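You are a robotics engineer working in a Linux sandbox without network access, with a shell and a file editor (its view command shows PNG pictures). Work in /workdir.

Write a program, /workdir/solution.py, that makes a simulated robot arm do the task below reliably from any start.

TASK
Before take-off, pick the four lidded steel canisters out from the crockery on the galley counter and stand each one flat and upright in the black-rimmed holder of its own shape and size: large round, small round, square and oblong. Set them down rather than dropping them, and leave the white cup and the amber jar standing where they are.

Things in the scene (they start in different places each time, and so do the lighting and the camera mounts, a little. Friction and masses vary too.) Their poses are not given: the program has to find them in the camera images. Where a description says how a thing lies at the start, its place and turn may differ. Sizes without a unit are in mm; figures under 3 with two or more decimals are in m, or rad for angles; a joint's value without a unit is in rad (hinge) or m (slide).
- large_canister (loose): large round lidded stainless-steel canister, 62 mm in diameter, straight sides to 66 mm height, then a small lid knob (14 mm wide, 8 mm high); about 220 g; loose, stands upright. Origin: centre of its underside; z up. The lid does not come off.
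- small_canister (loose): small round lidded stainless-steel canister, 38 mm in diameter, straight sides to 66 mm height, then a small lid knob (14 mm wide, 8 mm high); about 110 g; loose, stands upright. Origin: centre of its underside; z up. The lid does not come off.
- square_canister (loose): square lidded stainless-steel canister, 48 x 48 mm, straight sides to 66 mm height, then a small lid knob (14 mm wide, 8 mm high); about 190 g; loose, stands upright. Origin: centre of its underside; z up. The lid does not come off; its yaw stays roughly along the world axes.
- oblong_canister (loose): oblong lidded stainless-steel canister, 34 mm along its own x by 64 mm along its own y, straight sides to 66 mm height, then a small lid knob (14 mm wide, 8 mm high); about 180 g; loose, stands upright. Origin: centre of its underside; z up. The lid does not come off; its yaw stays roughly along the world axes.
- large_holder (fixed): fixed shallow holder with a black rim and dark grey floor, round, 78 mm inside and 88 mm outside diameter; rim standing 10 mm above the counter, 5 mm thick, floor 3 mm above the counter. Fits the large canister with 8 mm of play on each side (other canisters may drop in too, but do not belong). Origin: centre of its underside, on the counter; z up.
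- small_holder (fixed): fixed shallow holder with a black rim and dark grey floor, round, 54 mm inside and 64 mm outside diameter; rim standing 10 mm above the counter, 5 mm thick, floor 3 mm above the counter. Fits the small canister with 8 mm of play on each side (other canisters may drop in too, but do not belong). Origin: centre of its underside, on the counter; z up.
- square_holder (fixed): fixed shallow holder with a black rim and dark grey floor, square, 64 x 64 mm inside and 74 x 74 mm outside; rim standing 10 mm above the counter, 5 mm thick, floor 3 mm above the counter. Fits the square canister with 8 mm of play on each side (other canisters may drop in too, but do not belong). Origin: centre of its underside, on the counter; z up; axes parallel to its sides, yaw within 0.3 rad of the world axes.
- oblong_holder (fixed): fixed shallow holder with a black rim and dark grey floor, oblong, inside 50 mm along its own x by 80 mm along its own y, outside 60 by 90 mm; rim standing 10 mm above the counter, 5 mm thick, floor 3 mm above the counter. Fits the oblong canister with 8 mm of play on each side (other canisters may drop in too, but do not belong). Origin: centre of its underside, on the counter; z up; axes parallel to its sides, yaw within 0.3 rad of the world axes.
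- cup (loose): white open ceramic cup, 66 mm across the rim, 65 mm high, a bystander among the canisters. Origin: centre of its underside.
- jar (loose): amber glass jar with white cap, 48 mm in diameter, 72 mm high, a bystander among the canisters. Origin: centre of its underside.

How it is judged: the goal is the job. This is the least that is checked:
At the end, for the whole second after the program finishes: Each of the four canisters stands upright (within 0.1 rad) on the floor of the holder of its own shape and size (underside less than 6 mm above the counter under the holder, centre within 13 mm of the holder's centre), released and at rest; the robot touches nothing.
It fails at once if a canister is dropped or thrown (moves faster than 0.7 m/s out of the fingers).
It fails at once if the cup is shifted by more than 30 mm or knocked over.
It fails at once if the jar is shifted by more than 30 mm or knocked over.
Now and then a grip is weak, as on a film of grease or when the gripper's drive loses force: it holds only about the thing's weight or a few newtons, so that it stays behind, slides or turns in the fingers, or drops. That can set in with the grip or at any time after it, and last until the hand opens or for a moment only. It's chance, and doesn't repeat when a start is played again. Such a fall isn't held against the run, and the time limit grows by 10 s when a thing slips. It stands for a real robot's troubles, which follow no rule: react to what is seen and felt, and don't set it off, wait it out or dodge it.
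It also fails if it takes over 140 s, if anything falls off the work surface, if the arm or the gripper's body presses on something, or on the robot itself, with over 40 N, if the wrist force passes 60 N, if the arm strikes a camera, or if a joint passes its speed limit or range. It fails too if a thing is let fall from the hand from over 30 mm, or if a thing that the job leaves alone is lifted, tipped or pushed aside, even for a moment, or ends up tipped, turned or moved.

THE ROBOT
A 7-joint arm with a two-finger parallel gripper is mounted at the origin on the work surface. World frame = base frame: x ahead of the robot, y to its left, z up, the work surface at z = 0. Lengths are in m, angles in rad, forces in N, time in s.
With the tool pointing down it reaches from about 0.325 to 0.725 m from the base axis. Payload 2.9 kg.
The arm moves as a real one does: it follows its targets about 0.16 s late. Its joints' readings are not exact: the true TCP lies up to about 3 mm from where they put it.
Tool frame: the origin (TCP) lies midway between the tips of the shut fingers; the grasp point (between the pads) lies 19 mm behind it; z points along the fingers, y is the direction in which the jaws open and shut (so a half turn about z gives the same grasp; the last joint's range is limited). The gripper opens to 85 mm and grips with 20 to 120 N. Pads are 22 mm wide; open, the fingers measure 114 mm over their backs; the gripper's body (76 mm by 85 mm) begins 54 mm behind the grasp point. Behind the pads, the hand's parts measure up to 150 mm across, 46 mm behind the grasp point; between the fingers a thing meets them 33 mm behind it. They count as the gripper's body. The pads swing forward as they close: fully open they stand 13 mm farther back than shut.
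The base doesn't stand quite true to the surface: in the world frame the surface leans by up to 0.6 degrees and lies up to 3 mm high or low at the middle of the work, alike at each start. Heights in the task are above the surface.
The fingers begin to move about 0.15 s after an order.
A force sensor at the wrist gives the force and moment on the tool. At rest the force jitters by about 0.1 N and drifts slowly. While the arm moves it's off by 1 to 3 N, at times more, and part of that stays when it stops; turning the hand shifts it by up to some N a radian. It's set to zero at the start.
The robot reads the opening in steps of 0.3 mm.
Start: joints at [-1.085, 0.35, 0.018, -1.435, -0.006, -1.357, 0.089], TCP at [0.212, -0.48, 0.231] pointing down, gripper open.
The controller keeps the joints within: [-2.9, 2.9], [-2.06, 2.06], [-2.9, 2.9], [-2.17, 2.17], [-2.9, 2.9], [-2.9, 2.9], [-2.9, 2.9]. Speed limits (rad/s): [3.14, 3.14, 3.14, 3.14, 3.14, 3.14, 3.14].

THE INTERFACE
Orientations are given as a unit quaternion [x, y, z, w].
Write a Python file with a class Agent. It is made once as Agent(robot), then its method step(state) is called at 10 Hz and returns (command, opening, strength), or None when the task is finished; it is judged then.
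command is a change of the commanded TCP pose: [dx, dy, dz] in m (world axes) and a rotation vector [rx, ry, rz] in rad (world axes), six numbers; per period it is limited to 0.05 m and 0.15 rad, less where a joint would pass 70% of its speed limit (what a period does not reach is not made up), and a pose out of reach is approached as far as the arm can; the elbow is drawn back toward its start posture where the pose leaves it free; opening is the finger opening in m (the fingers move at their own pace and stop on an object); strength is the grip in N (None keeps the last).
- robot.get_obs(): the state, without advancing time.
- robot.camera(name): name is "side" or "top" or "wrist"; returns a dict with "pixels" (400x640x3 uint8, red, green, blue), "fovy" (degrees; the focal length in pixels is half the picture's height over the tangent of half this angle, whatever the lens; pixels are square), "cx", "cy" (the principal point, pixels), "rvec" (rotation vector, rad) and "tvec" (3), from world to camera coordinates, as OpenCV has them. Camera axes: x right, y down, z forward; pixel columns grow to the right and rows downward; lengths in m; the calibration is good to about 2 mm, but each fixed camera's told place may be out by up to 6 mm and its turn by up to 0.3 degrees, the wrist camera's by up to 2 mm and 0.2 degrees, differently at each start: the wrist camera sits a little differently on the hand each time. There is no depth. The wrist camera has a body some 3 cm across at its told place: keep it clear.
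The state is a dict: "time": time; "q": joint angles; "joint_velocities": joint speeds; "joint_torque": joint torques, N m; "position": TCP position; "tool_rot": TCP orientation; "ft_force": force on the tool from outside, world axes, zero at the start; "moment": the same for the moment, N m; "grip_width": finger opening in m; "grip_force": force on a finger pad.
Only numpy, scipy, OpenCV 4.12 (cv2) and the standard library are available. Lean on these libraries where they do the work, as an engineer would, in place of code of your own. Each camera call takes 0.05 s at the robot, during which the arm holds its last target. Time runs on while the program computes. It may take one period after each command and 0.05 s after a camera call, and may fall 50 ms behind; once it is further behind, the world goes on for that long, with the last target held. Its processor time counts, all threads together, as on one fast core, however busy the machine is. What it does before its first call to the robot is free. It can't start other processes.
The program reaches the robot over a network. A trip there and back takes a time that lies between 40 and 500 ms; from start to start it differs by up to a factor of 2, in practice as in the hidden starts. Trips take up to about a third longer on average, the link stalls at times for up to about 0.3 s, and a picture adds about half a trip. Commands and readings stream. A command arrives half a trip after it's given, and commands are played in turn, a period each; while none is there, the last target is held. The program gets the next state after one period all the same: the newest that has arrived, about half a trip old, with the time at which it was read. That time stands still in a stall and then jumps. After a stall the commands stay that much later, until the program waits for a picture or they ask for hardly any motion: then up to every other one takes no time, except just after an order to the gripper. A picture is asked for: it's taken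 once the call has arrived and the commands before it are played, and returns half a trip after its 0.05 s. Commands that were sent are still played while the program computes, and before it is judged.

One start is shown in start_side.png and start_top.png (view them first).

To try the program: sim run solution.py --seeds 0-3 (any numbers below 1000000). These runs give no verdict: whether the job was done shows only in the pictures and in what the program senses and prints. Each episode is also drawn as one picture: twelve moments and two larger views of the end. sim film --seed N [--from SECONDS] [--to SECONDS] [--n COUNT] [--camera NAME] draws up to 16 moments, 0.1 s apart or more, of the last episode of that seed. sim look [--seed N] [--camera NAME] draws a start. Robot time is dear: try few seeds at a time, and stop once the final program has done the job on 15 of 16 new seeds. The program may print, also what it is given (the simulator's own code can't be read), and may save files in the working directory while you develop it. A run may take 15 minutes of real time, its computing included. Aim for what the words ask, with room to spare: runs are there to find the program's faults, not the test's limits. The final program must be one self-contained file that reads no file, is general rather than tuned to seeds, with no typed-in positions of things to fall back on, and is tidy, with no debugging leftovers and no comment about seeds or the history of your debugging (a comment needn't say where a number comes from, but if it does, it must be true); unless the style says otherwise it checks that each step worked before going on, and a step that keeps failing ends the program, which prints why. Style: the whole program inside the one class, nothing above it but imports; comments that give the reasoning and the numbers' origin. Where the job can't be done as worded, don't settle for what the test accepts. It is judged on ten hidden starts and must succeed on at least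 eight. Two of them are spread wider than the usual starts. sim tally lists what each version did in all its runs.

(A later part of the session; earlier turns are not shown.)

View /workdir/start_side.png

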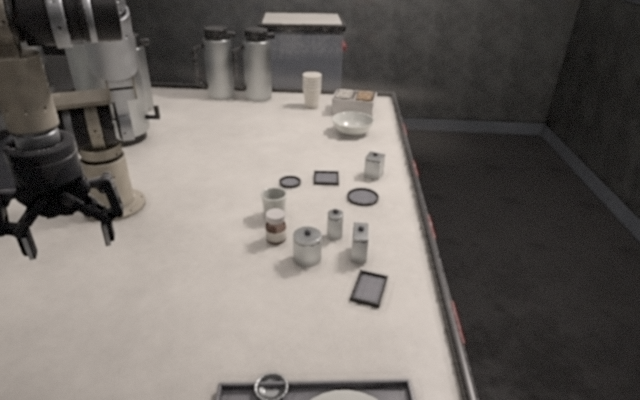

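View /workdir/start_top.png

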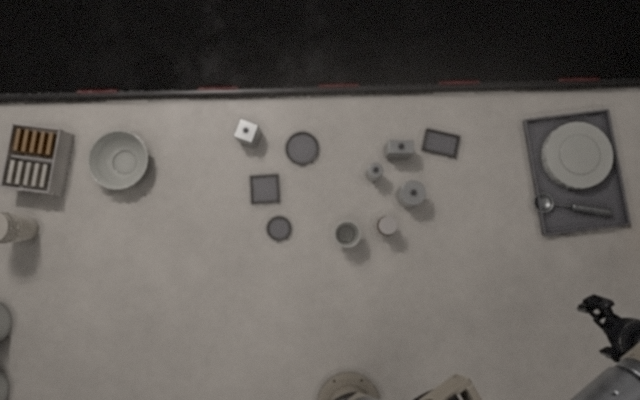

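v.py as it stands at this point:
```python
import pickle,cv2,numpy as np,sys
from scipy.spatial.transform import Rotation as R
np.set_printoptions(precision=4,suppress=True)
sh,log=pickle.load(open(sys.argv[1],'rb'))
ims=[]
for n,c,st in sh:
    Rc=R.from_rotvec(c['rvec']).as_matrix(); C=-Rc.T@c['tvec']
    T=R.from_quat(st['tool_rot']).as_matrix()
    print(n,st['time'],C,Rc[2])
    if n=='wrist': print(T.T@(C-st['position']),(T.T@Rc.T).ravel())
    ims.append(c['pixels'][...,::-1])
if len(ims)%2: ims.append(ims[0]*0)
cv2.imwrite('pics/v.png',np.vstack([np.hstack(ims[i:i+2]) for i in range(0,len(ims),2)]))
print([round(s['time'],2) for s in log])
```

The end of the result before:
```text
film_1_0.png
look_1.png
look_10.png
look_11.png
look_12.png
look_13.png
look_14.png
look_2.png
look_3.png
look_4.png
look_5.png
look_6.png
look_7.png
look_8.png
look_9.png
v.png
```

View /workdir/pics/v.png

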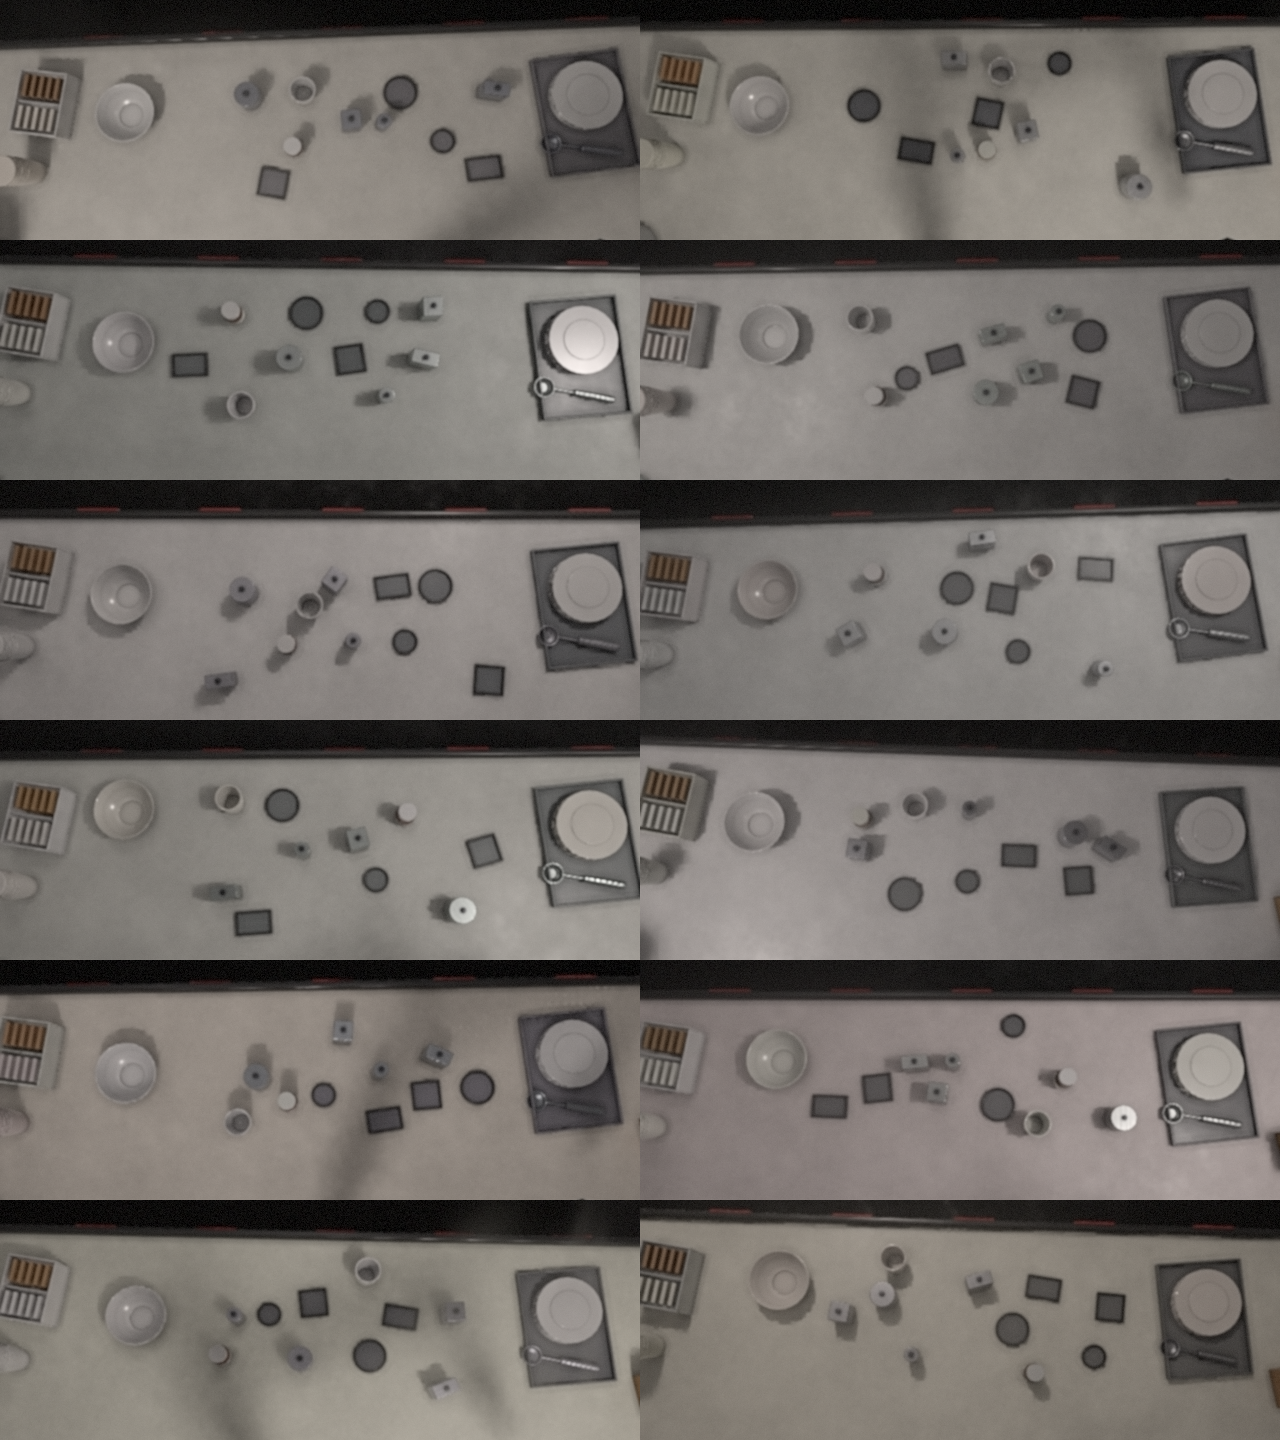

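```bash
cd /workdir; cat > probe.py <<'E'
import numpy as np, pickle, time, os
from scipy.spatial.transform import Rotation as R
class Agent:
    def __init__(s, robot):
        s.r=robot; s.g=s.run(); s.log=[]; s.shots=[]
    def step(s,st):
        s.st=st; s.log.append(st)
        return next(s.g,None)
    def shot(s,n):
        c=s.r.camera(n); s.shots.append((n,c,s.r.get_obs()))
    def go(s,p):
        p=np.array(p); d=p-s.p; n=int(np.linalg.norm(d)/0.03)+3
        T=R.from_quat([1,0,0,0]); w=(T*s.R.inv()).as_rotvec(); s.R=T; n=max(n,int(np.linalg.norm(w)/0.09))
        u=np.linspace(0,1,n+1); u=u*u*(3-2*u)
        for k in np.diff(u): yield (np.r_[d*k,w*k],0.085,40)
        s.p=p
        for i in range(3): yield (np.zeros(6),0.085,40)
    def run(s):
        s.p=np.array(s.st['position']); s.R=R.from_quat(s.st['tool_rot'])
        s.shot('top')
        for p in [(0.47,-0.25,0.34),(0.61,-0.2,0.34),(0.63,0.0,0.34),(0.61,0.2,0.34),(0.47,0.25,0.34),(0.47,0,0.34)]:
            yield from s.go(p); s.shot('wrist'); o=s.shots[-1][2]; print(o['time'],o['position'],o['q'].round(2))
        s.shot('side')
        pickle.dump((s.shots,s.log),open('data/p%d.pkl'%len(os.listdir('data')),'wb'))
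E
sim run probe.py --seeds 10; python3 v.py data/p1.pkl
```

View /workdir/pics/v.png

```text
seed 10: ran (10.83 s)
  peaks (forces smoothed over 0.04 s; joint_speed as a share of its limit): {'wrist_N': 3.43, 'joint_speed': 0.3}
  printed:
    2.1917 [ 0.46922729 -0.25357054  0.3429467 ] [-0.62  0.31  0.31 -1.2  -0.1  -1.64 -0.34]
    3.4167 [ 0.61171145 -0.19962742  0.34289039] [-0.4   0.62  0.36 -0.72 -0.22 -1.82 -0.16]
    4.8 [ 0.63055352 -0.00161934  0.34404504] [-0.07  0.58  0.31 -0.78 -0.18 -1.79  0.15]
    6.4 [0.61081599 0.19844875 0.34283138] [ 0.26  0.63  0.31 -0.71 -0.19 -1.82  0.46]
    7.65 [0.47166268 0.24778924 0.3423295 ] [ 0.44  0.32  0.19 -1.18 -0.07 -1.64  0.62]
    9.25 [0.47078859 0.00158756 0.34308863] [ 0.12  0.2  -0.02 -1.34  0.   -1.6   0.08]
seed 10 drawn, picture: /workdir/pics/film_2_10.png
1 run
top 0.1583 [0.3929 0.0217 1.1889] [ 0.1017  0.0272 -0.9944]
wrist 2.1917 [ 0.555  -0.2441  0.4857] [-0.3225 -0.0048 -0.9466]
[ 0.0862 -0.0088 -0.1425] [ 0.0052 -0.9456 -0.3253  1.      0.0055 -0.0001  0.0018 -0.3253  0.9456]
wrist 3.4167 [ 0.6963 -0.1909  0.4856] [-0.3193 -0.0011 -0.9477]
[ 0.0856 -0.0084 -0.1421] [ 0.0054 -0.9454 -0.3258  1.      0.0059 -0.0005  0.0024 -0.3258  0.9454]
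wrist 4.8 [0.7145 0.0055 0.4876] [-0.3184 -0.0036 -0.9479]
[ 0.085  -0.0068 -0.1429] [ 0.0025 -0.9455 -0.3257  1.      0.0022  0.0015 -0.0007 -0.3257  0.9455]
wrist 6.4 [0.6948 0.206  0.4856] [-0.322  -0.0011 -0.9467]
[ 0.0848 -0.0073 -0.1423] [ 0.0033 -0.9449 -0.3273  1.      0.0036 -0.0003  0.0015 -0.3273  0.9449]
wrist 7.65 [0.5572 0.2543 0.4849] [-0.3236 -0.0045 -0.9462]
[ 0.0861 -0.0061 -0.1422] [ 0.0009 -0.945  -0.3272  1.      0.0004  0.0015 -0.0013 -0.3272  0.945 ]
wrist 9.25 [0.5553 0.0059 0.4862] [-0.3204 -0.0027 -0.9473]
[ 0.0854 -0.0034 -0.1427] [-0.0047 -0.9453 -0.3261  1.     -0.0046 -0.0011 -0.0004 -0.3261  0.9453]
side 9.4917 [ 0.5811 -0.9225  0.6487] [-0.0475  0.8348 -0.5486]
[0.0, 0.26, 0.36, 0.45, 0.55, 0.66, 0.77, 0.85, 0.91, 1.06, 1.13, 1.26, 1.36, 1.43, 1.52, 1.67, 1.76, 1.85, 1.96, 2.3, 2.39, 2.5, 2.58, 2.7, 2.79, 2.9, 3.0, 3.09, 3.18, 3.51, 3.6, 3.71, 3.8, 3.91, 4.01, 4.11, 4.21, 4.31, 4.42, 4.52, 4.61, 4.8, 4.8, 5.12, 5.23, 5.34, 5.42, 5.54, 5.54, 5.71, 5.83, 5.93, 6.03, 6.52, 6.6, 6.72, 6.81, 6.92, 6.99, 7.11, 7.21, 7.31, 7.4, 7.76, 7.84, 7.95, 8.05, 8.16, 8.26, 8.32, 8.45, 8.54, 8.64, 8.76, 8.85, 8.95, 9.04]
```

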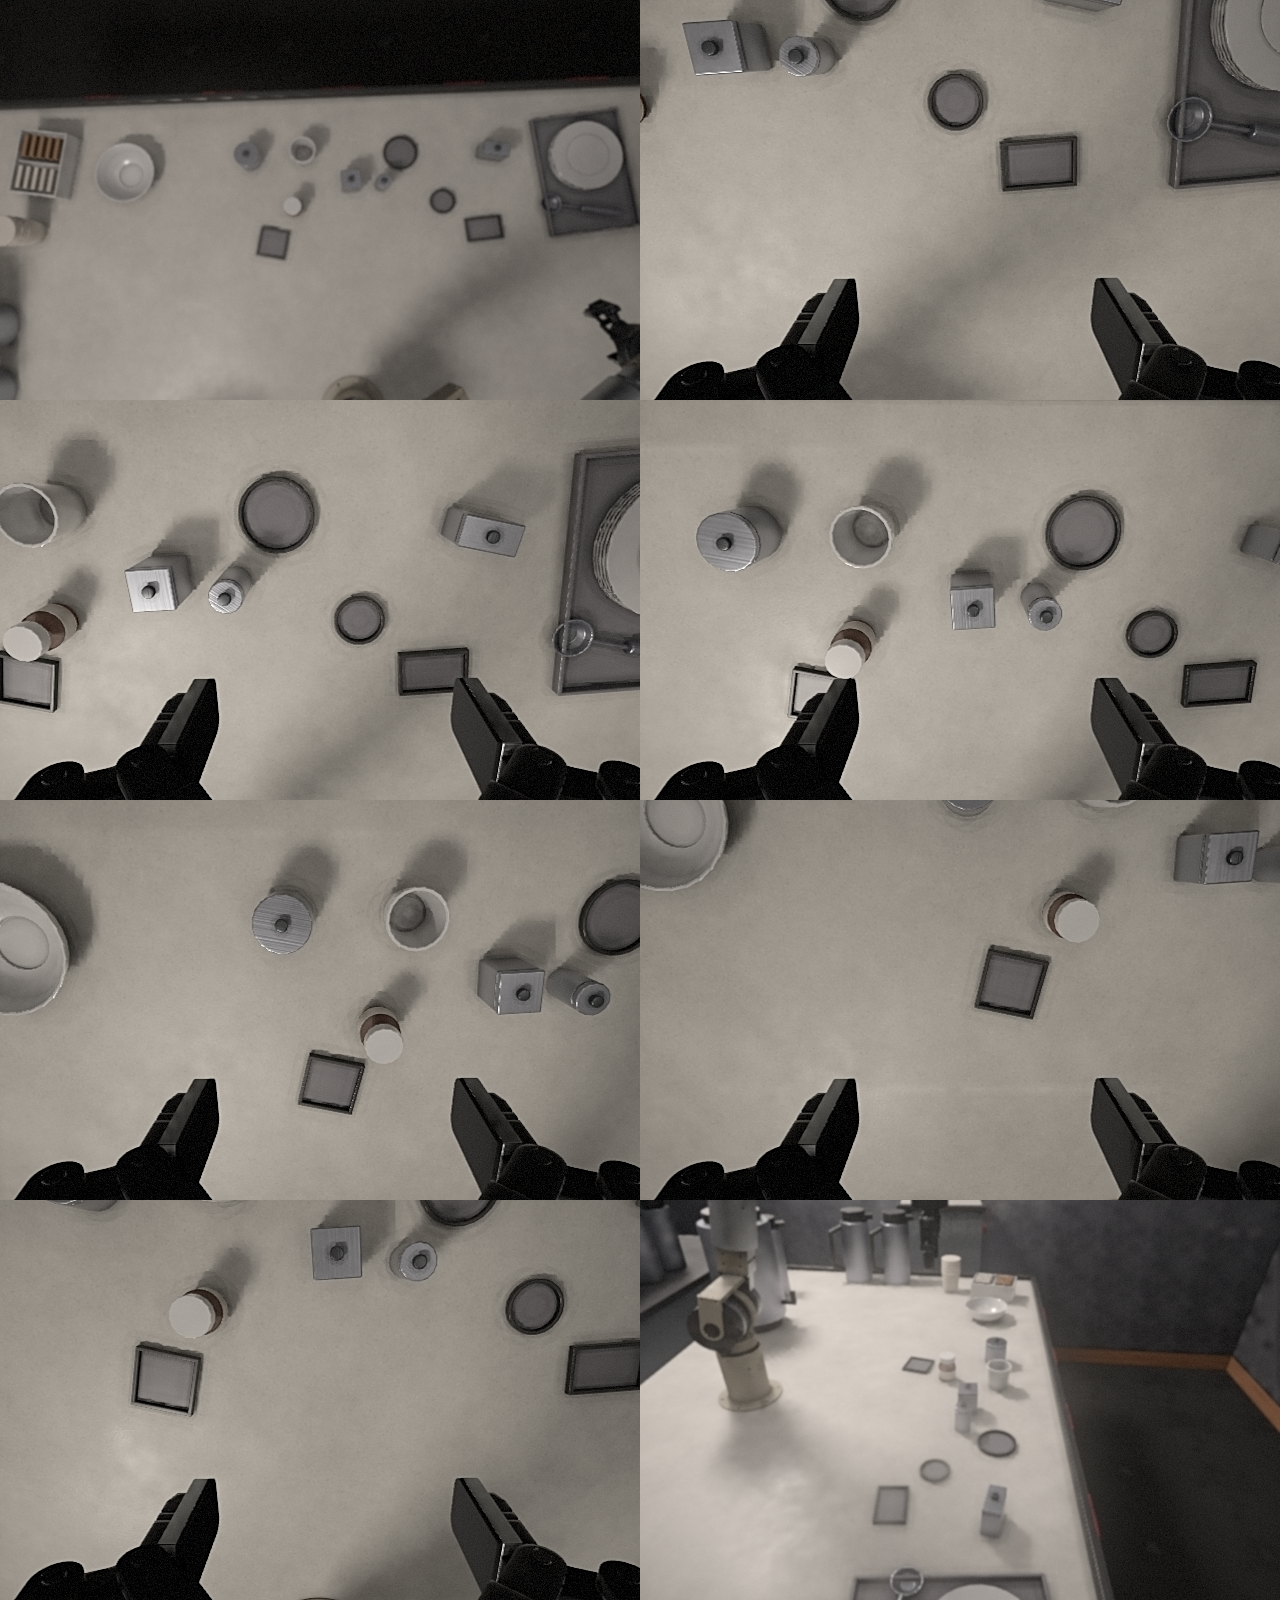

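```bash
cd /workdir; sed -i 's/(0.47,/(0.51,/g' probe.py; for s in 11 15 17 19; do sim run probe.py --seeds $s | head -1; done; ls data
```

```text
seed 11: ran (10.67 s)
seed 15: ran (11.42 s)
seed 17: ran (11.08 s)
seed 19: ran (10.87 s)
p0.pkl
p1.pkl
p2.pkl
p3.pkl
p4.pkl
p5.pkl
```

```bash
cd /workdir; cat > vis.py <<'E'
import cv2
import numpy as np
from scipy.optimize import least_squares
from scipy.spatial.transform import Rotation


class Vis:
    CANISTERS = {"large": (0.062,), "small": (0.038,), "square": (0.048, 0.048), "oblong": (0.034, 0.064)}
    LID, KNOB, RIM, FLOOR = 0.066, 0.074, 0.010, 0.003
    AREA = ((0.24, -0.50), (0.80, 0.50))
    CELL = 0.002

    def __init__(self):
        cv2.setNumThreads(1)
        self.models = {}
        for name, size in self.CANISTERS.items():
            size = np.array(size)
            self.models[name] = self.model(size, self.LID, [(size, self.LID, self.LID, 0, 48), ((0.014,), self.LID, self.KNOB, 1, 16)])
            self.models[name + " holder"] = self.model(size + 0.026, 0.006, [(size + 0.026, 0, self.RIM, 1, 48), (size + 0.016, self.FLOOR, self.RIM, -1, 32)])
        self.models["cup"] = self.model((0.066,), self.LID, [((0.066,), .065, .065, -1, 40), ((0.060,), .065, .065, 1, 40)])
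        self.models["jar"] = self.model((0.048,), self.LID, [((0.044,), .072, .072, -1, 48)])

    @staticmethod
    def outline(size, count):
        if len(size) == 1:
            angle = np.arange(count) * 2 * np.pi / count
            normal = np.c_[np.cos(angle), np.sin(angle)]
            return normal * size[0] / 2, normal
        normal = np.repeat([[1., 0], [0, 1], [-1, 0], [0, -1]], count // 4, axis=0)
        along = np.tile(np.linspace(-0.88, 0.88, count // 4), 4)[:, None]
        return (normal + along * normal[:, ::-1]) * np.array(size) / 2, normal

    def model(self, size, level, loops):
        rows = []
        for loop, low, high, sign, count in loops:
            point, normal = self.outline(loop, count)
            rows.append(np.c_[point, normal, np.tile([low, high, sign], (count, 1))])
        rows = np.vstack(rows)
        return dict(size=np.array(size), level=level, point=rows[:, :2], normal=rows[:, 2:4], low=rows[:, 4], high=rows[:, 5], sign=rows[:, 6])

    def view(self, shot):
        focal = 200 / np.tan(np.radians(shot["fovy"]) / 2)
        K = np.array([[focal, 0, shot["cx"]], [0, focal, shot["cy"]], [0, 0, 1]])
        R = Rotation.from_rotvec(shot["rvec"]).as_matrix()
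        grey = cv2.cvtColor(shot["pixels"], cv2.COLOR_RGB2GRAY).astype(np.float32)
        grey = np.log(cv2.GaussianBlur(grey, (0, 0), 0.7) + 25)
        grey[275:, :228] = np.nan; grey[275:, 445:] = np.nan
        return dict(grey=grey, P=K @ np.c_[R, shot["tvec"]], eye=-R.T @ shot["tvec"], pixels=shot["pixels"])

    @staticmethod
    def project(view, points):
        pixel = points @ view["P"][:, :3].T + view["P"][:, 3]
        return pixel[..., :2] / pixel[..., 2:]

    def edge_map(self, views, z, low, high):
        shape = np.round((np.array(high) - low) / self.CELL).astype(int)
        fine = self.CELL / 2
        grid = np.array([[fine, 0, low[0] - fine / 2], [0, fine, low[1] - fine / 2], [0, 0, z], [0, 0, 1]])
        total = np.zeros((shape[1], shape[0], 4), np.float32)
        seen = np.zeros(total.shape[:2], np.float32)
        for view in views:
            flat = cv2.warpPerspective(view["grey"], view["P"] @ grid, tuple(2 * shape), flags=cv2.INTER_LINEAR | cv2.WARP_INVERSE_MAP, borderValue=np.nan)
            gx, gy = (cv2.Sobel(flat, -1, *d, scale=1 / 8) for d in ((1, 0), (0, 1)))
            power = gx * gx + gy * gy + 0.02 ** 2
            size = np.sqrt(power)
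            field = cv2.resize(cv2.merge([gx / size, gy / size, (gx * gx - gy * gy) / power, 2 * gx * gy / power]), tuple(shape), interpolation=cv2.INTER_AREA)
            seen += np.isfinite(field[..., 0])
            total += cv2.patchNaNs(field)
        return total / (seen[..., None] + 0.5)

    def candidates(self, name, edges, low, count=4):
        model = self.models[name]
        half = int(np.abs(model["point"]).max() * 1.45 / self.CELL) + 2
        size = model["size"]
        period = 0.01 if len(size) == 1 else np.pi / 2 if size[0] == size[1] else np.pi
        yaws = np.arange(-0.36, 0.37, 0.12) if "holder" in name and len(size) > 1 else np.arange(0, period, np.pi / 20)
        scores = []
        for yaw in yaws:
            turn = Rotation.from_euler("z", yaw).as_matrix()[:2, :2]
            col, row = np.round(model["point"] @ turn.T / self.CELL + half).astype(int).T
            nx, ny = turn @ model["normal"].T
            sign = model["sign"]
            stencil = np.zeros((2 * half + 1, 2 * half + 1, 4), np.float32)
            np.add.at(stencil, (row, col), np.c_[sign * nx, sign * ny, (sign == 0) * (nx * nx - ny * ny), (sign == 0) * 2 * nx * ny] / len(sign))
            scores.append(cv2.matchTemplate(edges, stencil, cv2.TM_CCORR))
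        best, which = np.max(scores, axis=0), np.argmax(scores, axis=0)
        found = []
        for _ in range(count):
            _, score, _, (col, row) = cv2.minMaxLoc(best)
            found.append((score, np.r_[low + (np.array([col, row]) + half) * self.CELL, 0, yaws[which[row, col]]]))
            cv2.circle(best, (col, row), 10, -1, -1)
        return found

    def place_model(self, model, pose, eye):
        c, s = np.cos(pose[3]), np.sin(pose[3])
        turn = np.array([[c, s], [-s, c]])
        point, normal = model["point"] @ turn + pose[:2], model["normal"] @ turn
        facing = np.sum((eye[:2] - point) * normal, axis=1) * model["sign"] > 0
        return np.c_[point, pose[2] + np.where(facing, model["low"], model["high"])], np.c_[normal, 0 * facing]

    def find_edges(self, model, pose, view, reach):
        point, normal = self.place_model(model, pose, view["eye"])
        step = 0.0005
        offset = np.arange(-reach - step, reach + 1.5 * step, step)
        pixel = self.project(view, point[:, None] + offset[:, None] * normal[:, None]).astype(np.float32)
        profile = cv2.remap(view["grey"], pixel, None, cv2.INTER_LINEAR, borderValue=np.nan)
        visible = np.isfinite(profile).all(axis=1)
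        slope = np.nan_to_num(profile[:, 2:] - profile[:, :-2])
        sign = model["sign"][:, None]
        slope = np.where(sign == 0, np.abs(slope), slope * sign)
        offset = offset[1:-1]
        peak = np.argmax(slope * (1 - 0.5 * (offset / reach) ** 2), axis=1)
        strength = np.clip(slope[np.arange(len(peak)), peak], 0, None)
        return point + offset[peak, None] * normal, visible * strength ** 2 / (strength ** 2 + 0.03 ** 2), visible

    def fit(self, name, pose, views, z_spread, reaches=(0.005, 0.003, 0.002)):
        model = self.models[name]
        start = pose = np.array(pose, float)
        for reach in reaches:
            found = [self.find_edges(model, pose, v, reach) for v in views]
            point, weight, visible = (np.concatenate(part) for part in zip(*found))
            eye = np.repeat([v["eye"] for v in views], len(model["sign"]), axis=0)
            guess, normal = (np.concatenate(part) for part in zip(*(self.place_model(model, pose, v["eye"]) for v in views)))
            arm = guess[:, :2] - pose[:2]
            ray = point - eye
            gap = np.sum((point - guess) * normal, axis=1)
            A = np.c_[normal[:, :2], -np.sum(ray * normal, axis=1) / ray[:, 2], arm[:, 0] * normal[:, 1] - arm[:, 1] * normal[:, 0]]
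            prior = np.diag(0.003 / np.array([0.05, 0.05, z_spread, 0.5]))
            change = np.zeros(4)
            for _ in range(5):
                w = weight / (1 + ((gap - A @ change) / (reach / 3)) ** 2)
                change = np.linalg.solve(A.T @ (A * w[:, None]) + prior ** 2, A.T @ (w * gap) + prior ** 2 @ (start - pose))
            pose = pose + change
        agree = weight * np.exp(-0.5 * ((gap - A @ change) / 0.001) ** 2)
        return pose, agree.sum() / (visible.sum() + 0.3 * len(model["sign"])), visible.sum() / len(model["sign"])
E
cat > t.py <<'E'
import pickle,sys,time,cv2,numpy as np
from vis import Vis
np.set_printoptions(precision=4,suppress=True)
V=Vis()
for f in sys.argv[1:]:
    sh,_=pickle.load(open(f,'rb'))
    t=time.process_time()
    views=[V.view(c) for n,c,s in sh if n=='wrist']
    E={z:V.edge_map(views,z,*V.AREA) for z in (0.006,0.066)}
    print(f,time.process_time()-t)
    ims=[np.ascontiguousarray(cv2.resize(v['pixels'][...,::-1],None,fx=1.5,fy=1.5)) for v in views]
    for n,m in V.models.items():
        r=[]
        for s,p in V.candidates(n,E[m['level']],np.array(V.AREA[0])):
            r.append((s,*V.fit(n,p,views,0.01)))
        r.sort(key=lambda a:-a[2])
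        print('%14s'%n,r[0][1],'%.1f'%r[0][3],' '.join('%.2f/%.2f'%(a[0],a[2]) for a in r), '| 2nd',r[1][1][:3])
        for v,im in zip(views,ims):
            for u in V.project(v,V.place_model(m,r[0][1],v['eye'])[0]): cv2.circle(im,tuple(np.round((u+.5)*1.5-.5).astype(int)),1,(0,0,255),-1)
    print(time.process_time()-t)
cv2.imwrite('pics/v.png',np.vstack([np.hstack([a[:450] for a in ims[i:i+2]]) for i in range(0,6,2)]))
E
python3 t.py data/p[1-5].pkl
```

View /workdir/pics/v.png

```text
data/p1.pkl 0.10429058000000002
         large [ 0.6262  0.246  -0.0016 -0.    ] 2.2 0.45/0.54 0.51/0.49 0.21/0.35 0.25/0.31 | 2nd [ 0.633   0.1103 -0.0023]
  large holder [ 0.6271 -0.1382 -0.0043  0.    ] 3.3 0.57/0.62 0.21/0.37 0.19/0.27 0.17/0.17 | 2nd [ 0.4052  0.1942 -0.0033]
         small [ 0.5471 -0.0876 -0.0043 -0.    ] 5.0 0.40/0.59 0.28/0.37 0.30/0.35 0.26/0.25 | 2nd [ 0.6155 -0.3761 -0.0008]
  small holder [ 0.4984 -0.2383 -0.0044  0.    ] 4.0 0.60/0.64 0.29/0.38 0.29/0.37 0.27/0.34 | 2nd [ 0.4264 -0.3211 -0.001 ]
        square [ 0.5538 -0.0077 -0.0038  0.073 ] 6.0 0.42/0.59 0.26/0.40 0.25/0.37 0.24/0.27 | 2nd [ 0.6307  0.2414 -0.0014]
 square holder [ 0.4094  0.1927 -0.     -0.2165] 3.5 0.62/0.59 0.28/0.30 0.27/0.28 0.23/0.27 | 2nd [ 0.4332 -0.3296 -0.004 ]
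        oblong [ 0.6163 -0.3653 -0.007   2.9731] 1.1 0.43/0.60 0.31/0.45 0.27/0.37 0.28/0.31 | 2nd [ 0.6263  0.2445 -0.0013]
 oblong holder [ 0.4272 -0.3371 -0.003   0.0986] 2.9 0.52/0.65 0.29/0.33 0.34/0.32 0.26/0.31 | 2nd [ 0.4267 -0.3184 -0.0005]
           cup [ 0.6315  0.1098 -0.0044  0.    ] 2.8 0.31/0.53 0.08/0.17 0.08/0.12 0.08/0.10 | 2nd [ 0.616  -0.3631  0.0028]
           jar [ 0.4922  0.138  -0.004   0.    ] 4.7 0.51/0.55 0.33/0.33 0.30/0.26 0.31/0.23 | 2nd [ 0.6713 -0.4571  0.0009]
1.209483155
data/p2.pkl 0.09945917800000004
         large [ 0.3673 -0.3738 -0.0034  0.    ] 1.0 0.46/0.51 0.41/0.46 0.28/0.39 0.26/0.29 | 2nd [ 0.6574 -0.0437 -0.0038]
  large holder [ 0.5781  0.3098 -0.0043  0.    ] 4.0 0.57/0.61 0.21/0.38 0.21/0.34 0.18/0.30 | 2nd [ 0.556  -0.012  -0.0043]
         small [ 0.4469  0.0665 -0.0029  0.    ] 4.9 0.45/0.58 0.25/0.50 0.25/0.39 0.33/0.37 | 2nd [ 0.5067 -0.4657  0.0076]
  small holder [ 0.6856 -0.1992 -0.0073 -0.    ] 2.0 0.55/0.65 0.29/0.40 0.27/0.39 0.30/0.35 | 2nd [ 0.4647  0.1888 -0.0035]
        square [ 0.5064 -0.1068 -0.0032  0.1873] 5.0 0.47/0.61 0.22/0.34 0.27/0.32 0.22/0.31 | 2nd [ 0.4789  0.1696 -0.0019]
 square holder [ 0.5577 -0.0115 -0.0027 -0.2149] 6.0 0.57/0.68 0.26/0.39 0.29/0.37 0.28/0.35 | 2nd [0.5788 0.3069 0.002 ]
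        oblong [ 0.689   0.0729 -0.0052  3.0923] 3.0 0.40/0.54 0.29/0.34 0.27/0.34 0.23/0.32 | 2nd [ 0.5129 -0.1054 -0.0001]
 oblong holder [ 0.4625  0.1744 -0.003  -0.1687] 4.8 0.51/0.64 0.34/0.36 0.25/0.35 0.23/0.29 | 2nd [ 0.5665 -0.0048 -0.0023]
           cup [ 0.6559 -0.0451 -0.0053  0.    ] 3.8 0.20/0.47 0.11/0.29 0.09/0.19 0.10/0.19 | 2nd [ 0.3756 -0.3684  0.0032]
           jar [ 0.6889 -0.1691 -0.0007  0.    ] 2.0 0.27/0.38 0.26/0.37 0.29/0.33 0.22/0.25 | 2nd [ 0.688  -0.1978 -0.001 ]
1.1867881359999997
data/p3.pkl 0.08689799400000009
         large [ 0.4885  0.0838 -0.0006 -0.    ] 5.5 0.48/0.57 0.46/0.54 0.26/0.37 0.23/0.27 | 2nd [ 0.6436 -0.1558 -0.0043]
  large holder [ 0.6021  0.0527 -0.004  -0.    ] 5.8 0.54/0.59 0.19/0.34 0.15/0.20 0.16/0.17 | 2nd [ 0.5714 -0.0636 -0.0026]
         small [ 0.3869 -0.2992 -0.0031  0.    ] 3.0 0.46/0.59 0.28/0.49 0.29/0.34 0.25/0.27 | 2nd [ 0.5076 -0.4653  0.0052]
  small holder [ 0.4343 -0.0972 -0.0021  0.    ] 5.5 0.64/0.60 0.31/0.37 0.29/0.36 0.25/0.27 | 2nd [ 0.6385 -0.3197 -0.0035]
        square [0.4919 0.3153 0.0037 0.4809] 3.6 0.50/0.58 0.30/0.33 0.30/0.31 0.24/0.30 | 2nd [ 0.6459 -0.2731  0.    ]
 square holder [ 0.5717 -0.0631 -0.0019 -0.2038] 5.8 0.50/0.64 0.29/0.40 0.25/0.35 0.27/0.27 | 2nd [ 0.6461 -0.3152 -0.0059]
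        oblong [ 0.7168 -0.0152 -0.0039  0.0922] 3.0 0.42/0.54 0.27/0.38 0.28/0.36 0.28/0.24 | 2nd [ 0.4887  0.0843 -0.0003]
 oblong holder [ 0.6399 -0.3055 -0.0043 -0.0995] 2.9 0.59/0.66 0.31/0.34 0.27/0.31 0.22/0.23 | 2nd [ 0.566  -0.0536 -0.0015]
           cup [ 0.6437 -0.158  -0.0043  0.    ] 3.0 0.29/0.53 0.14/0.31 0.12/0.22 0.11/0.15 | 2nd [ 0.4853  0.083  -0.0012]
           jar [ 0.6391  0.2542 -0.0032  0.    ] 3.0 0.38/0.53 0.31/0.31 0.34/0.30 0.23/0.26 | 2nd [ 0.6492 -0.2762 -0.0033]
1.1874943270000005
data/p4.pkl 0.09449810599999964
         large [ 0.5789 -0.2379 -0.0024  0.    ] 4.0 0.43/0.55 0.54/0.53 0.32/0.41 0.26/0.29 | 2nd [ 0.6369  0.1575 -0.0032]
  large holder [ 0.4197  0.1807  0.0029 -0.    ] 3.9 0.66/0.60 0.21/0.38 0.17/0.31 0.17/0.16 | 2nd [ 0.4613 -0.2637 -0.0062]
         small [ 0.6331  0.023  -0.0035  0.    ] 4.9 0.43/0.55 0.26/0.42 0.35/0.39 0.26/0.35 | 2nd [ 0.5368 -0.3409  0.0005]
  small holder [ 0.4542  0.0228 -0.0015 -0.    ] 5.8 0.64/0.59 0.25/0.39 0.29/0.37 0.25/0.31 | 2nd [ 0.525  -0.0935 -0.0012]
        square [ 0.5242  0.2954 -0.002   1.4391] 4.0 0.51/0.56 0.23/0.36 0.26/0.33 0.22/0.24 | 2nd [ 0.5817 -0.2392  0.0015]
 square holder [ 0.4642 -0.2618 -0.0016  0.0926] 3.7 0.56/0.65 0.27/0.34 0.29/0.27 0.21/0.21 | 2nd [ 0.5302 -0.1015 -0.005 ]
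        oblong [ 0.544  -0.3308 -0.002   2.5825] 2.8 0.48/0.58 0.30/0.40 0.24/0.37 0.24/0.32 | 2nd [0.5244 0.2889 0.0016]
 oblong holder [ 0.5247 -0.1072 -0.0016 -0.0106] 5.5 0.61/0.62 0.27/0.36 0.29/0.33 0.24/0.27 | 2nd [ 0.4706 -0.2527 -0.0015]
           cup [ 0.6358  0.159  -0.0025 -0.    ] 3.2 0.27/0.49 0.10/0.20 0.09/0.18 0.09/0.18 | 2nd [ 0.4835 -0.2404 -0.0105]
           jar [ 0.6047  0.2893 -0.0002 -0.    ] 3.7 0.28/0.38 0.31/0.36 0.27/0.30 0.22/0.19 | 2nd [ 0.5261  0.2932 -0.002 ]
1.1491051719999996
data/p5.pkl 0.08692494299999964
         large [ 0.4696 -0.3622 -0.0026 -0.    ] 1.8 0.52/0.59 0.56/0.52 0.26/0.36 0.26/0.25 | 2nd [ 0.4592 -0.1516 -0.0013]
  large holder [ 0.5066 -0.0597 -0.0058  0.    ] 6.0 0.58/0.58 0.20/0.37 0.19/0.27 0.15/0.20 | 2nd [ 0.5493  0.2478 -0.0072]
         small [ 0.6123  0.0524 -0.0026 -0.    ] 5.5 0.34/0.56 0.27/0.33 0.26/0.32 0.28/0.31 | 2nd [0.5295 0.0971 0.    ]
  small holder [ 0.7133 -0.1032 -0.007  -0.    ] 2.9 0.54/0.55 0.31/0.36 0.33/0.35 0.30/0.31 | 2nd [ 0.5038  0.3533 -0.0017]
        square [ 0.5338  0.091  -0.0026  1.4208] 5.2 0.43/0.57 0.28/0.38 0.23/0.37 0.22/0.31 | 2nd [ 0.471  -0.361  -0.0043]
 square holder [ 0.5516  0.2465 -0.001   0.0977] 4.0 0.49/0.61 0.23/0.37 0.29/0.29 0.27/0.28 | 2nd [ 0.5057 -0.0613 -0.0018]
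        oblong [ 0.6086  0.1457 -0.0033  0.0734] 4.3 0.46/0.61 0.27/0.42 0.27/0.33 0.26/0.31 | 2nd [ 0.4692 -0.361  -0.006 ]
 oblong holder [ 0.5046  0.367   0.0001 -0.0423] 3.3 0.60/0.54 0.29/0.33 0.31/0.32 0.25/0.25 | 2nd [ 0.5575  0.2554 -0.0011]
           cup [ 0.457  -0.1532 -0.0018 -0.    ] 3.8 0.34/0.53 0.14/0.33 0.12/0.20 0.11/0.16 | 2nd [ 0.4682 -0.3611  0.0006]
           jar [ 0.5717 -0.2288 -0.0051 -0.    ] 4.0 0.43/0.51 0.30/0.42 0.37/0.35 0.37/0.26 | 2nd [ 0.7118 -0.117  -0.0001]
1.1843086449999998
```

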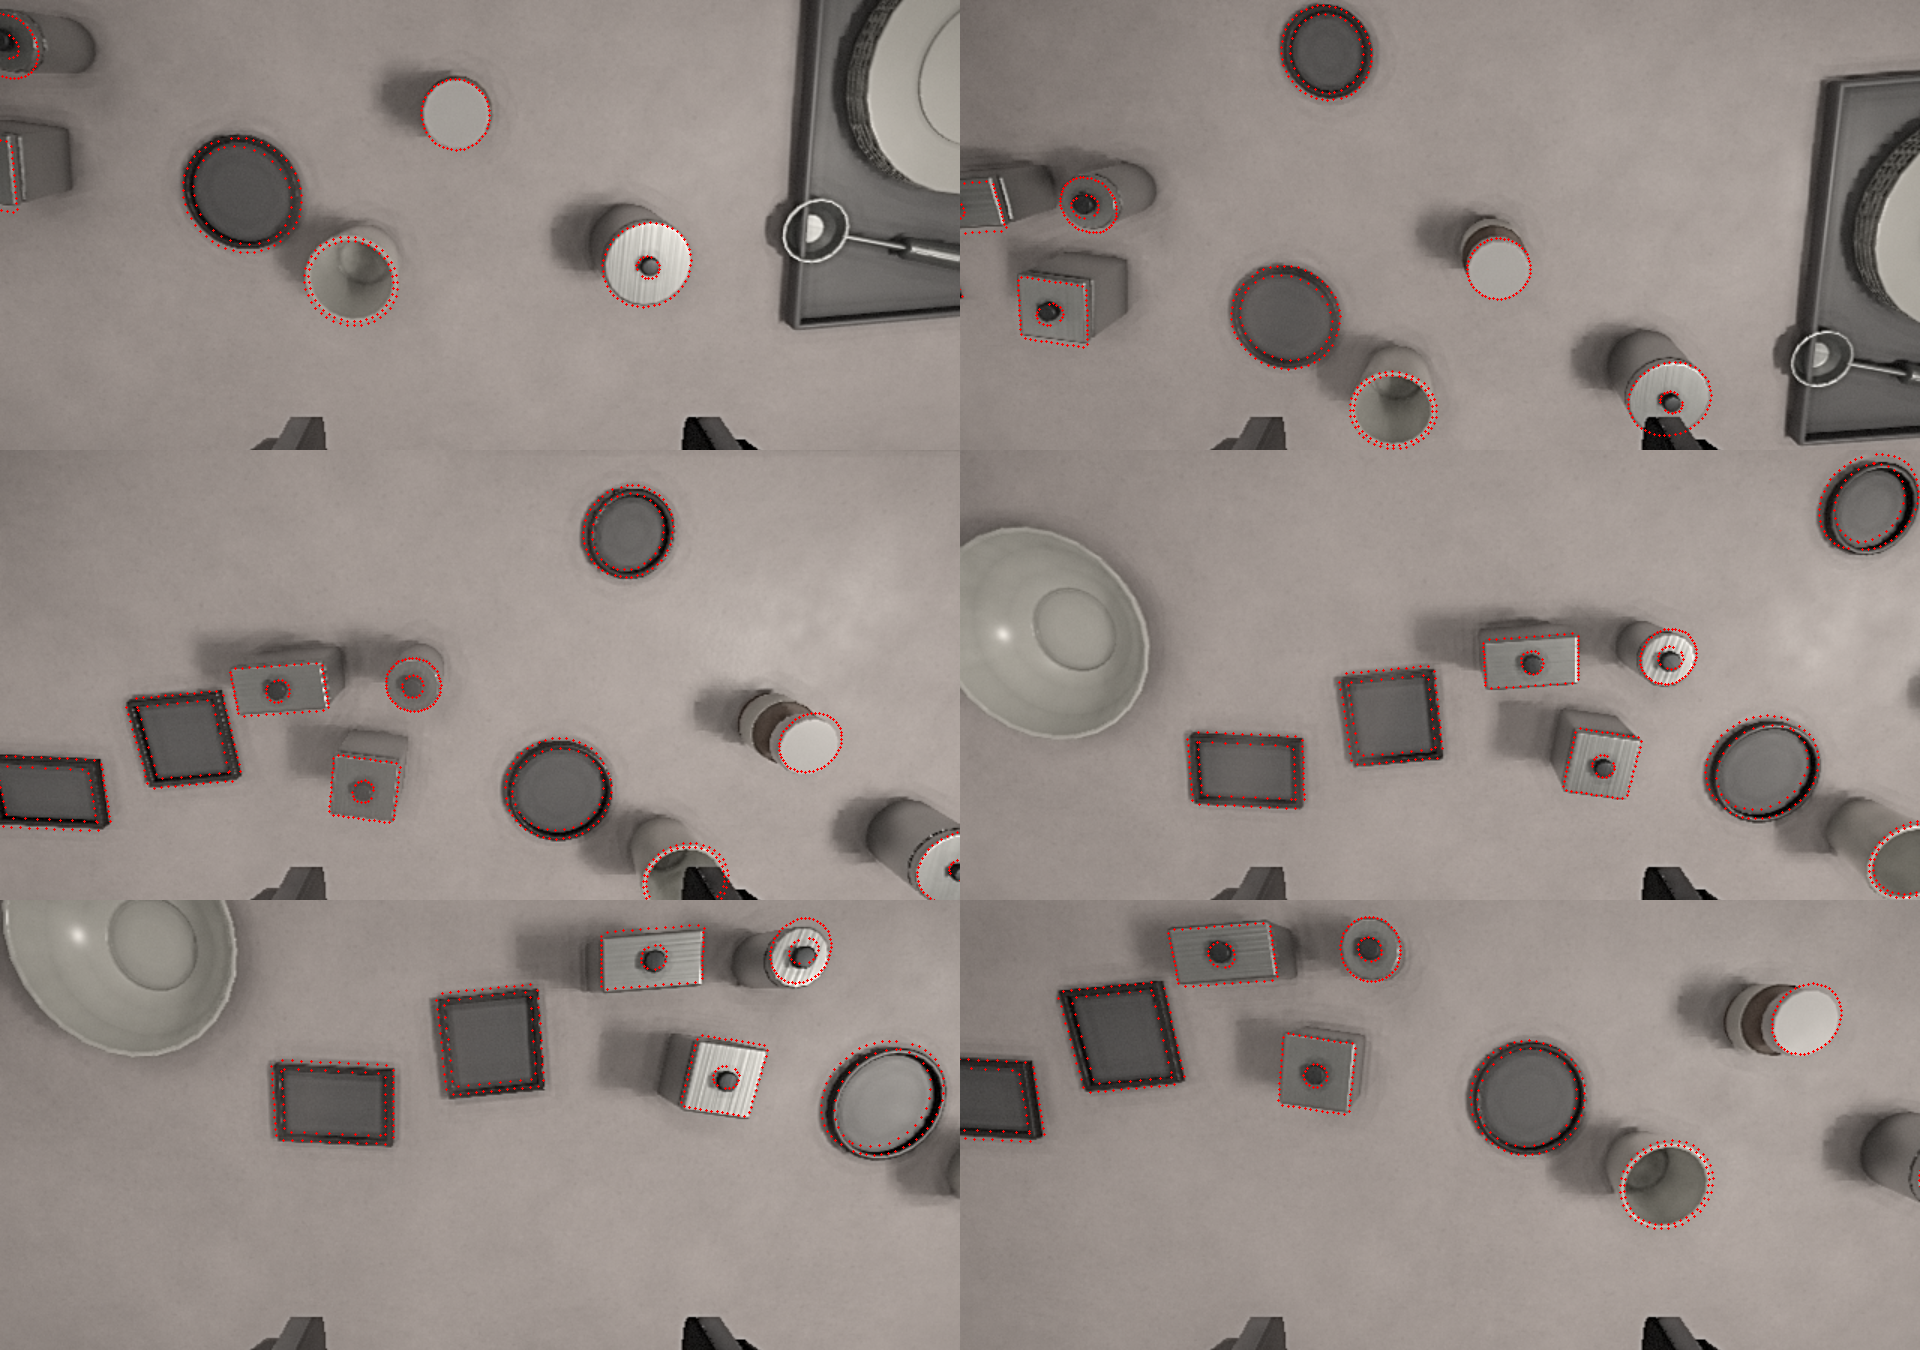

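```bash
cd /workdir; cat > t2.py <<'E'
import pickle,sys,time,cv2,numpy as np
from vis import Vis
np.set_printoptions(precision=4,suppress=True,linewidth=200)
V=Vis()
def und(c,k1,fs=1):
    f=200/np.tan(np.radians(c['fovy'])/2);K=np.array([[f,0,c['cx']],[0,f,c['cy']],[0,0,1]]);K2=K.copy();K2[0,0]*=fs;K2[1,1]*=fs
    return dict(c,pixels=cv2.undistort(c['pixels'],K2,np.array([k1,0,0,0]),None,K))
for f in sys.argv[1:]:
    sh,_=pickle.load(open(f,'rb'))
    W=[c for n,c,s in sh if n=='wrist']
    views=[V.view(c) for c in W]
    E={z:V.edge_map(views,z,*V.AREA) for z in (0.006,0.066)}
    P={}
    for n,m in V.models.items():
        if n in('jar',):continue
        P[n]=max([V.fit(n,p,views,.01) for s,p in V.candidates(n,E[m['level']],np.array(V.AREA[0]))],key=lambda a:a[1])[0]
    print(f,W[0]['fovy'],W[0]['cx'],W[0]['cy'])
    for k in (0,-.02,-.03,-.04,-.05,-.06,-.07,-.08,-.1):
        views=[V.view(und(c,k)) for c in W]
        r=[V.fit(n,p,views,.01) for n,p in P.items()]
        X=np.array([a[0] for a in r]);A=np.c_[X[:,0]-.52,X[:,1],np.ones(9)];co=np.linalg.lstsq(A,X[:,2])[0]
        print(k,'%.3f'%np.mean([a[1] for a in r]),co,((X[:,2]-A@co)*1000).round(1))
E
python3 t2.py data/p[1-5].pkl
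```

```text
data/p1.pkl 51.2255254364007 321.80629810561135 193.31390014970853
0 0.596 [-0.0169  0.0084 -0.003 ] [ 0.9  1.4 -0.4 -0.1 -0.3 -0.6 -1.3  1.1 -0.6]
-0.02 0.603 [-0.0047  0.006  -0.0015] [ 3.2  0.5  0.2  0.3  0.9 -3.6 -3.8  3.5 -1.3]
-0.03 0.602 [-0.0058  0.0046 -0.0007] [ 4.6  0.7  0.6  0.4  1.7 -4.5 -4.7  4.1 -3. ]
-0.04 0.596 [-0.006   0.0048  0.0001] [ 5.7  1.2  1.   0.7  1.9 -5.2 -5.6  4.5 -4.3]
-0.05 0.592 [-0.0046  0.0037  0.0003] [ 7.4  1.  -0.8  1.9 -0.6 -4.8 -4.7  4.9 -4.3]
-0.06 0.591 [-0.0043  0.0064  0.0005] [ 8.  -0.6 -0.9  3.2 -0.  -5.2 -4.3  4.3 -4.5]
-0.07 0.589 [0.0017 0.0083 0.0009] [ 7.9 -0.8 -0.6  3.7  0.  -4.6 -3.5  3.1 -5.3]
-0.08 0.572 [-0.0116  0.0014  0.0002] [ 2.7  1.1  0.1  2.9  1.9 -3.5 -4.4  1.6 -2.1]
-0.1 0.559 [-0.0127  0.0008  0.0011] [ 2.   0.6 -0.4  2.   3.2 -3.  -3.4  1.2 -2.1]
data/p2.pkl 51.2255254364007 321.80629810561135 193.31390014970853
0 0.589 [-0.0106  0.0025 -0.0042] [-0.4 -0.6 -0.3 -1.4  1.   1.8  0.4 -0.7  0. ]
-0.02 0.599 [-0.      0.0133 -0.0019] [-2.  -1.8  0.7 -1.   2.8  2.  -0.6 -0.4  0.4]
-0.03 0.587 [ 0.0024  0.0115 -0.0015] [-1.5 -0.3 -1.6 -1.   3.4  1.9 -2.   0.1  1. ]
-0.04 0.574 [ 0.0043  0.0082 -0.0014] [ 0.5  1.2 -2.6 -0.9  0.3  1.1 -1.9  0.4  2. ]
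-0.05 0.558 [ 0.0037  0.0018 -0.001 ] [ 1.1  0.7 -0.7 -1.6 -1.3  0.3 -0.5 -0.5  2.6]
-0.06 0.564 [ 0.0188  0.0083 -0.0015] [-1.3 -0.8  1.6 -1.1  0.7  1.1 -2.1 -1.1  3. ]
-0.07 0.565 [ 0.0213  0.0056 -0.0012] [-2.9 -3.7  1.4 -1.1  1.3  2.3 -2.5  1.7  3.6]
-0.08 0.560 [ 0.0227  0.0045 -0.0005] [-3.3 -4.8  0.8 -1.2  1.8  3.  -2.2  2.7  3.2]
-0.1 0.542 [0.0163 0.0068 0.0003] [-3.3 -5.3  0.1 -1.1  2.7  4.1  0.5  2.7 -0.4]
data/p3.pkl 51.2255254364007 321.80629810561135 193.31390014970853
0 0.591 [-0.0136  0.0108 -0.0015] [-0.6 -2.1 -0.3 -0.6  1.7  1.  -0.8  1.4  0.4]
-0.02 0.588 [-0.0118  0.0134  0.0009] [-1.3 -2.   0.4 -1.4  3.  -0.5 -0.8  2.6 -0.1]
-0.03 0.585 [-0.0128  0.0161  0.002 ] [-2.2 -2.3  0.9 -1.   3.1 -0.7  0.2  1.4  0.6]
-0.04 0.578 [-0.0114  0.0152  0.0031] [-2.5 -3.1  1.3 -1.4  3.9 -1.1  0.7  2.2 -0.2]
-0.05 0.563 [ 0.0022 -0.003   0.001 ] [ 1.3 -0.4  0.   0.5 -1.  -0.2  1.8  0.  -2. ]
-0.06 0.557 [ 0.0055 -0.0023  0.002 ] [ 0.8 -0.9  0.1  0.1  0.1 -0.3  1.8  2.  -3.8]
-0.07 0.548 [-0.0048 -0.0037  0.0029] [-0.1  0.4 -1.  -0.9  1.4  1.  -1.9  4.5 -3.5]
-0.08 0.538 [-0.0061 -0.0008  0.0039] [-1.5  0.6 -0.  -1.3  2.   1.2 -1.3  3.8 -3.6]
-0.1 0.508 [-0.0051  0.0036  0.0041] [-1.6  1.6  1.3 -0.8  0.7 -0.3  0.9  0.9 -2.7]
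data/p4.pkl 51.2255254364007 321.80629810561135 193.31390014970853
0 0.575 [-0.0175  0.0019 -0.0015] [ 0.4  1.8 -0.2 -1.3 -1.1 -0.7  0.3  0.3  0.5]
-0.02 0.584 [-0.0163  0.0052  0.0007] [ 2.1  0.2  0.5 -1.7  0.7  1.1 -2.9  1.5 -1.4]
-0.03 0.584 [-0.0151  0.0053  0.0019] [ 2.  -0.4  0.9 -1.9  1.7  1.6 -3.   1.2 -2.2]
-0.04 0.573 [-0.0076 -0.0046  0.0009] [ 1.2  1.4  2.2  0.9 -3.8  1.5 -4.2  0.2  0.6]
-0.05 0.566 [-0.0131 -0.0041  0.0012] [ 1.6  1.7  1.9  0.9 -4.7  1.7 -5.2  0.7  1.3]
-0.06 0.560 [-0.0145 -0.0031  0.0024] [ 1.8  1.5  1.1  0.5 -3.8  1.2 -4.6  1.3  1. ]
-0.07 0.552 [-0.0152 -0.0015  0.0032] [ 2.   1.7 -0.2 -0.3 -2.6 -0.2 -2.8  1.6  0.9]
-0.08 0.538 [-0.0155 -0.0015  0.0038] [ 1.6  2.1 -0.  -0.6 -2.  -0.1 -1.1 -0.7  0.9]
-0.1 0.519 [-0.0108 -0.004   0.0035] [ 0.4 -1.4 -1.5  1.2 -0.1  2.2 -1.4 -1.4  2. ]
data/p5.pkl 51.2255254364007 321.80629810561135 193.31390014970853
0 0.574 [-0.0205  0.007  -0.0028] [ 0.9 -2.9  1.4 -0.7 -0.4  1.   0.2 -0.3  0.7]
-0.02 0.574 [-0.002  -0.0016 -0.002 ] [ 0.9 -1.7  1.5 -2.2 -0.3  4.   1.3 -3.4 -0.1]
-0.03 0.580 [ 0.0042  0.0048 -0.0021] [-1.1 -0.4  1.4 -1.3  0.9  3.7 -0.8 -3.6  1.2]
-0.04 0.572 [ 0.0078  0.0075 -0.0014] [-1.7  0.2  1.3 -0.9  0.9  3.4 -1.3 -3.4  1.5]
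-0.05 0.571 [ 0.008   0.0063 -0.0003] [-0.3 -0.5  0.7 -0.5 -0.7  3.5 -0.9 -2.1  0.8]
-0.06 0.562 [0.0096 0.005  0.0009] [ 0.9 -1.3  0.3 -0.5 -0.9  3.2 -0.2 -1.4 -0.1]
-0.07 0.548 [-0.0128  0.0058  0.0014] [ 2.1 -1.5  1.1 -1.6 -1.1  3.5  0.8 -1.8 -1.5]
-0.08 0.543 [-0.0183  0.0062  0.0014] [ 1.8 -1.2  0.8 -2.4 -0.9  3.5  2.7 -3.  -1.3]
-0.1 0.533 [-0.0109  0.0063  0.0017] [ 0.7 -0.5  0.7 -3.1  0.1  3.   4.  -4.2 -0.6]
```

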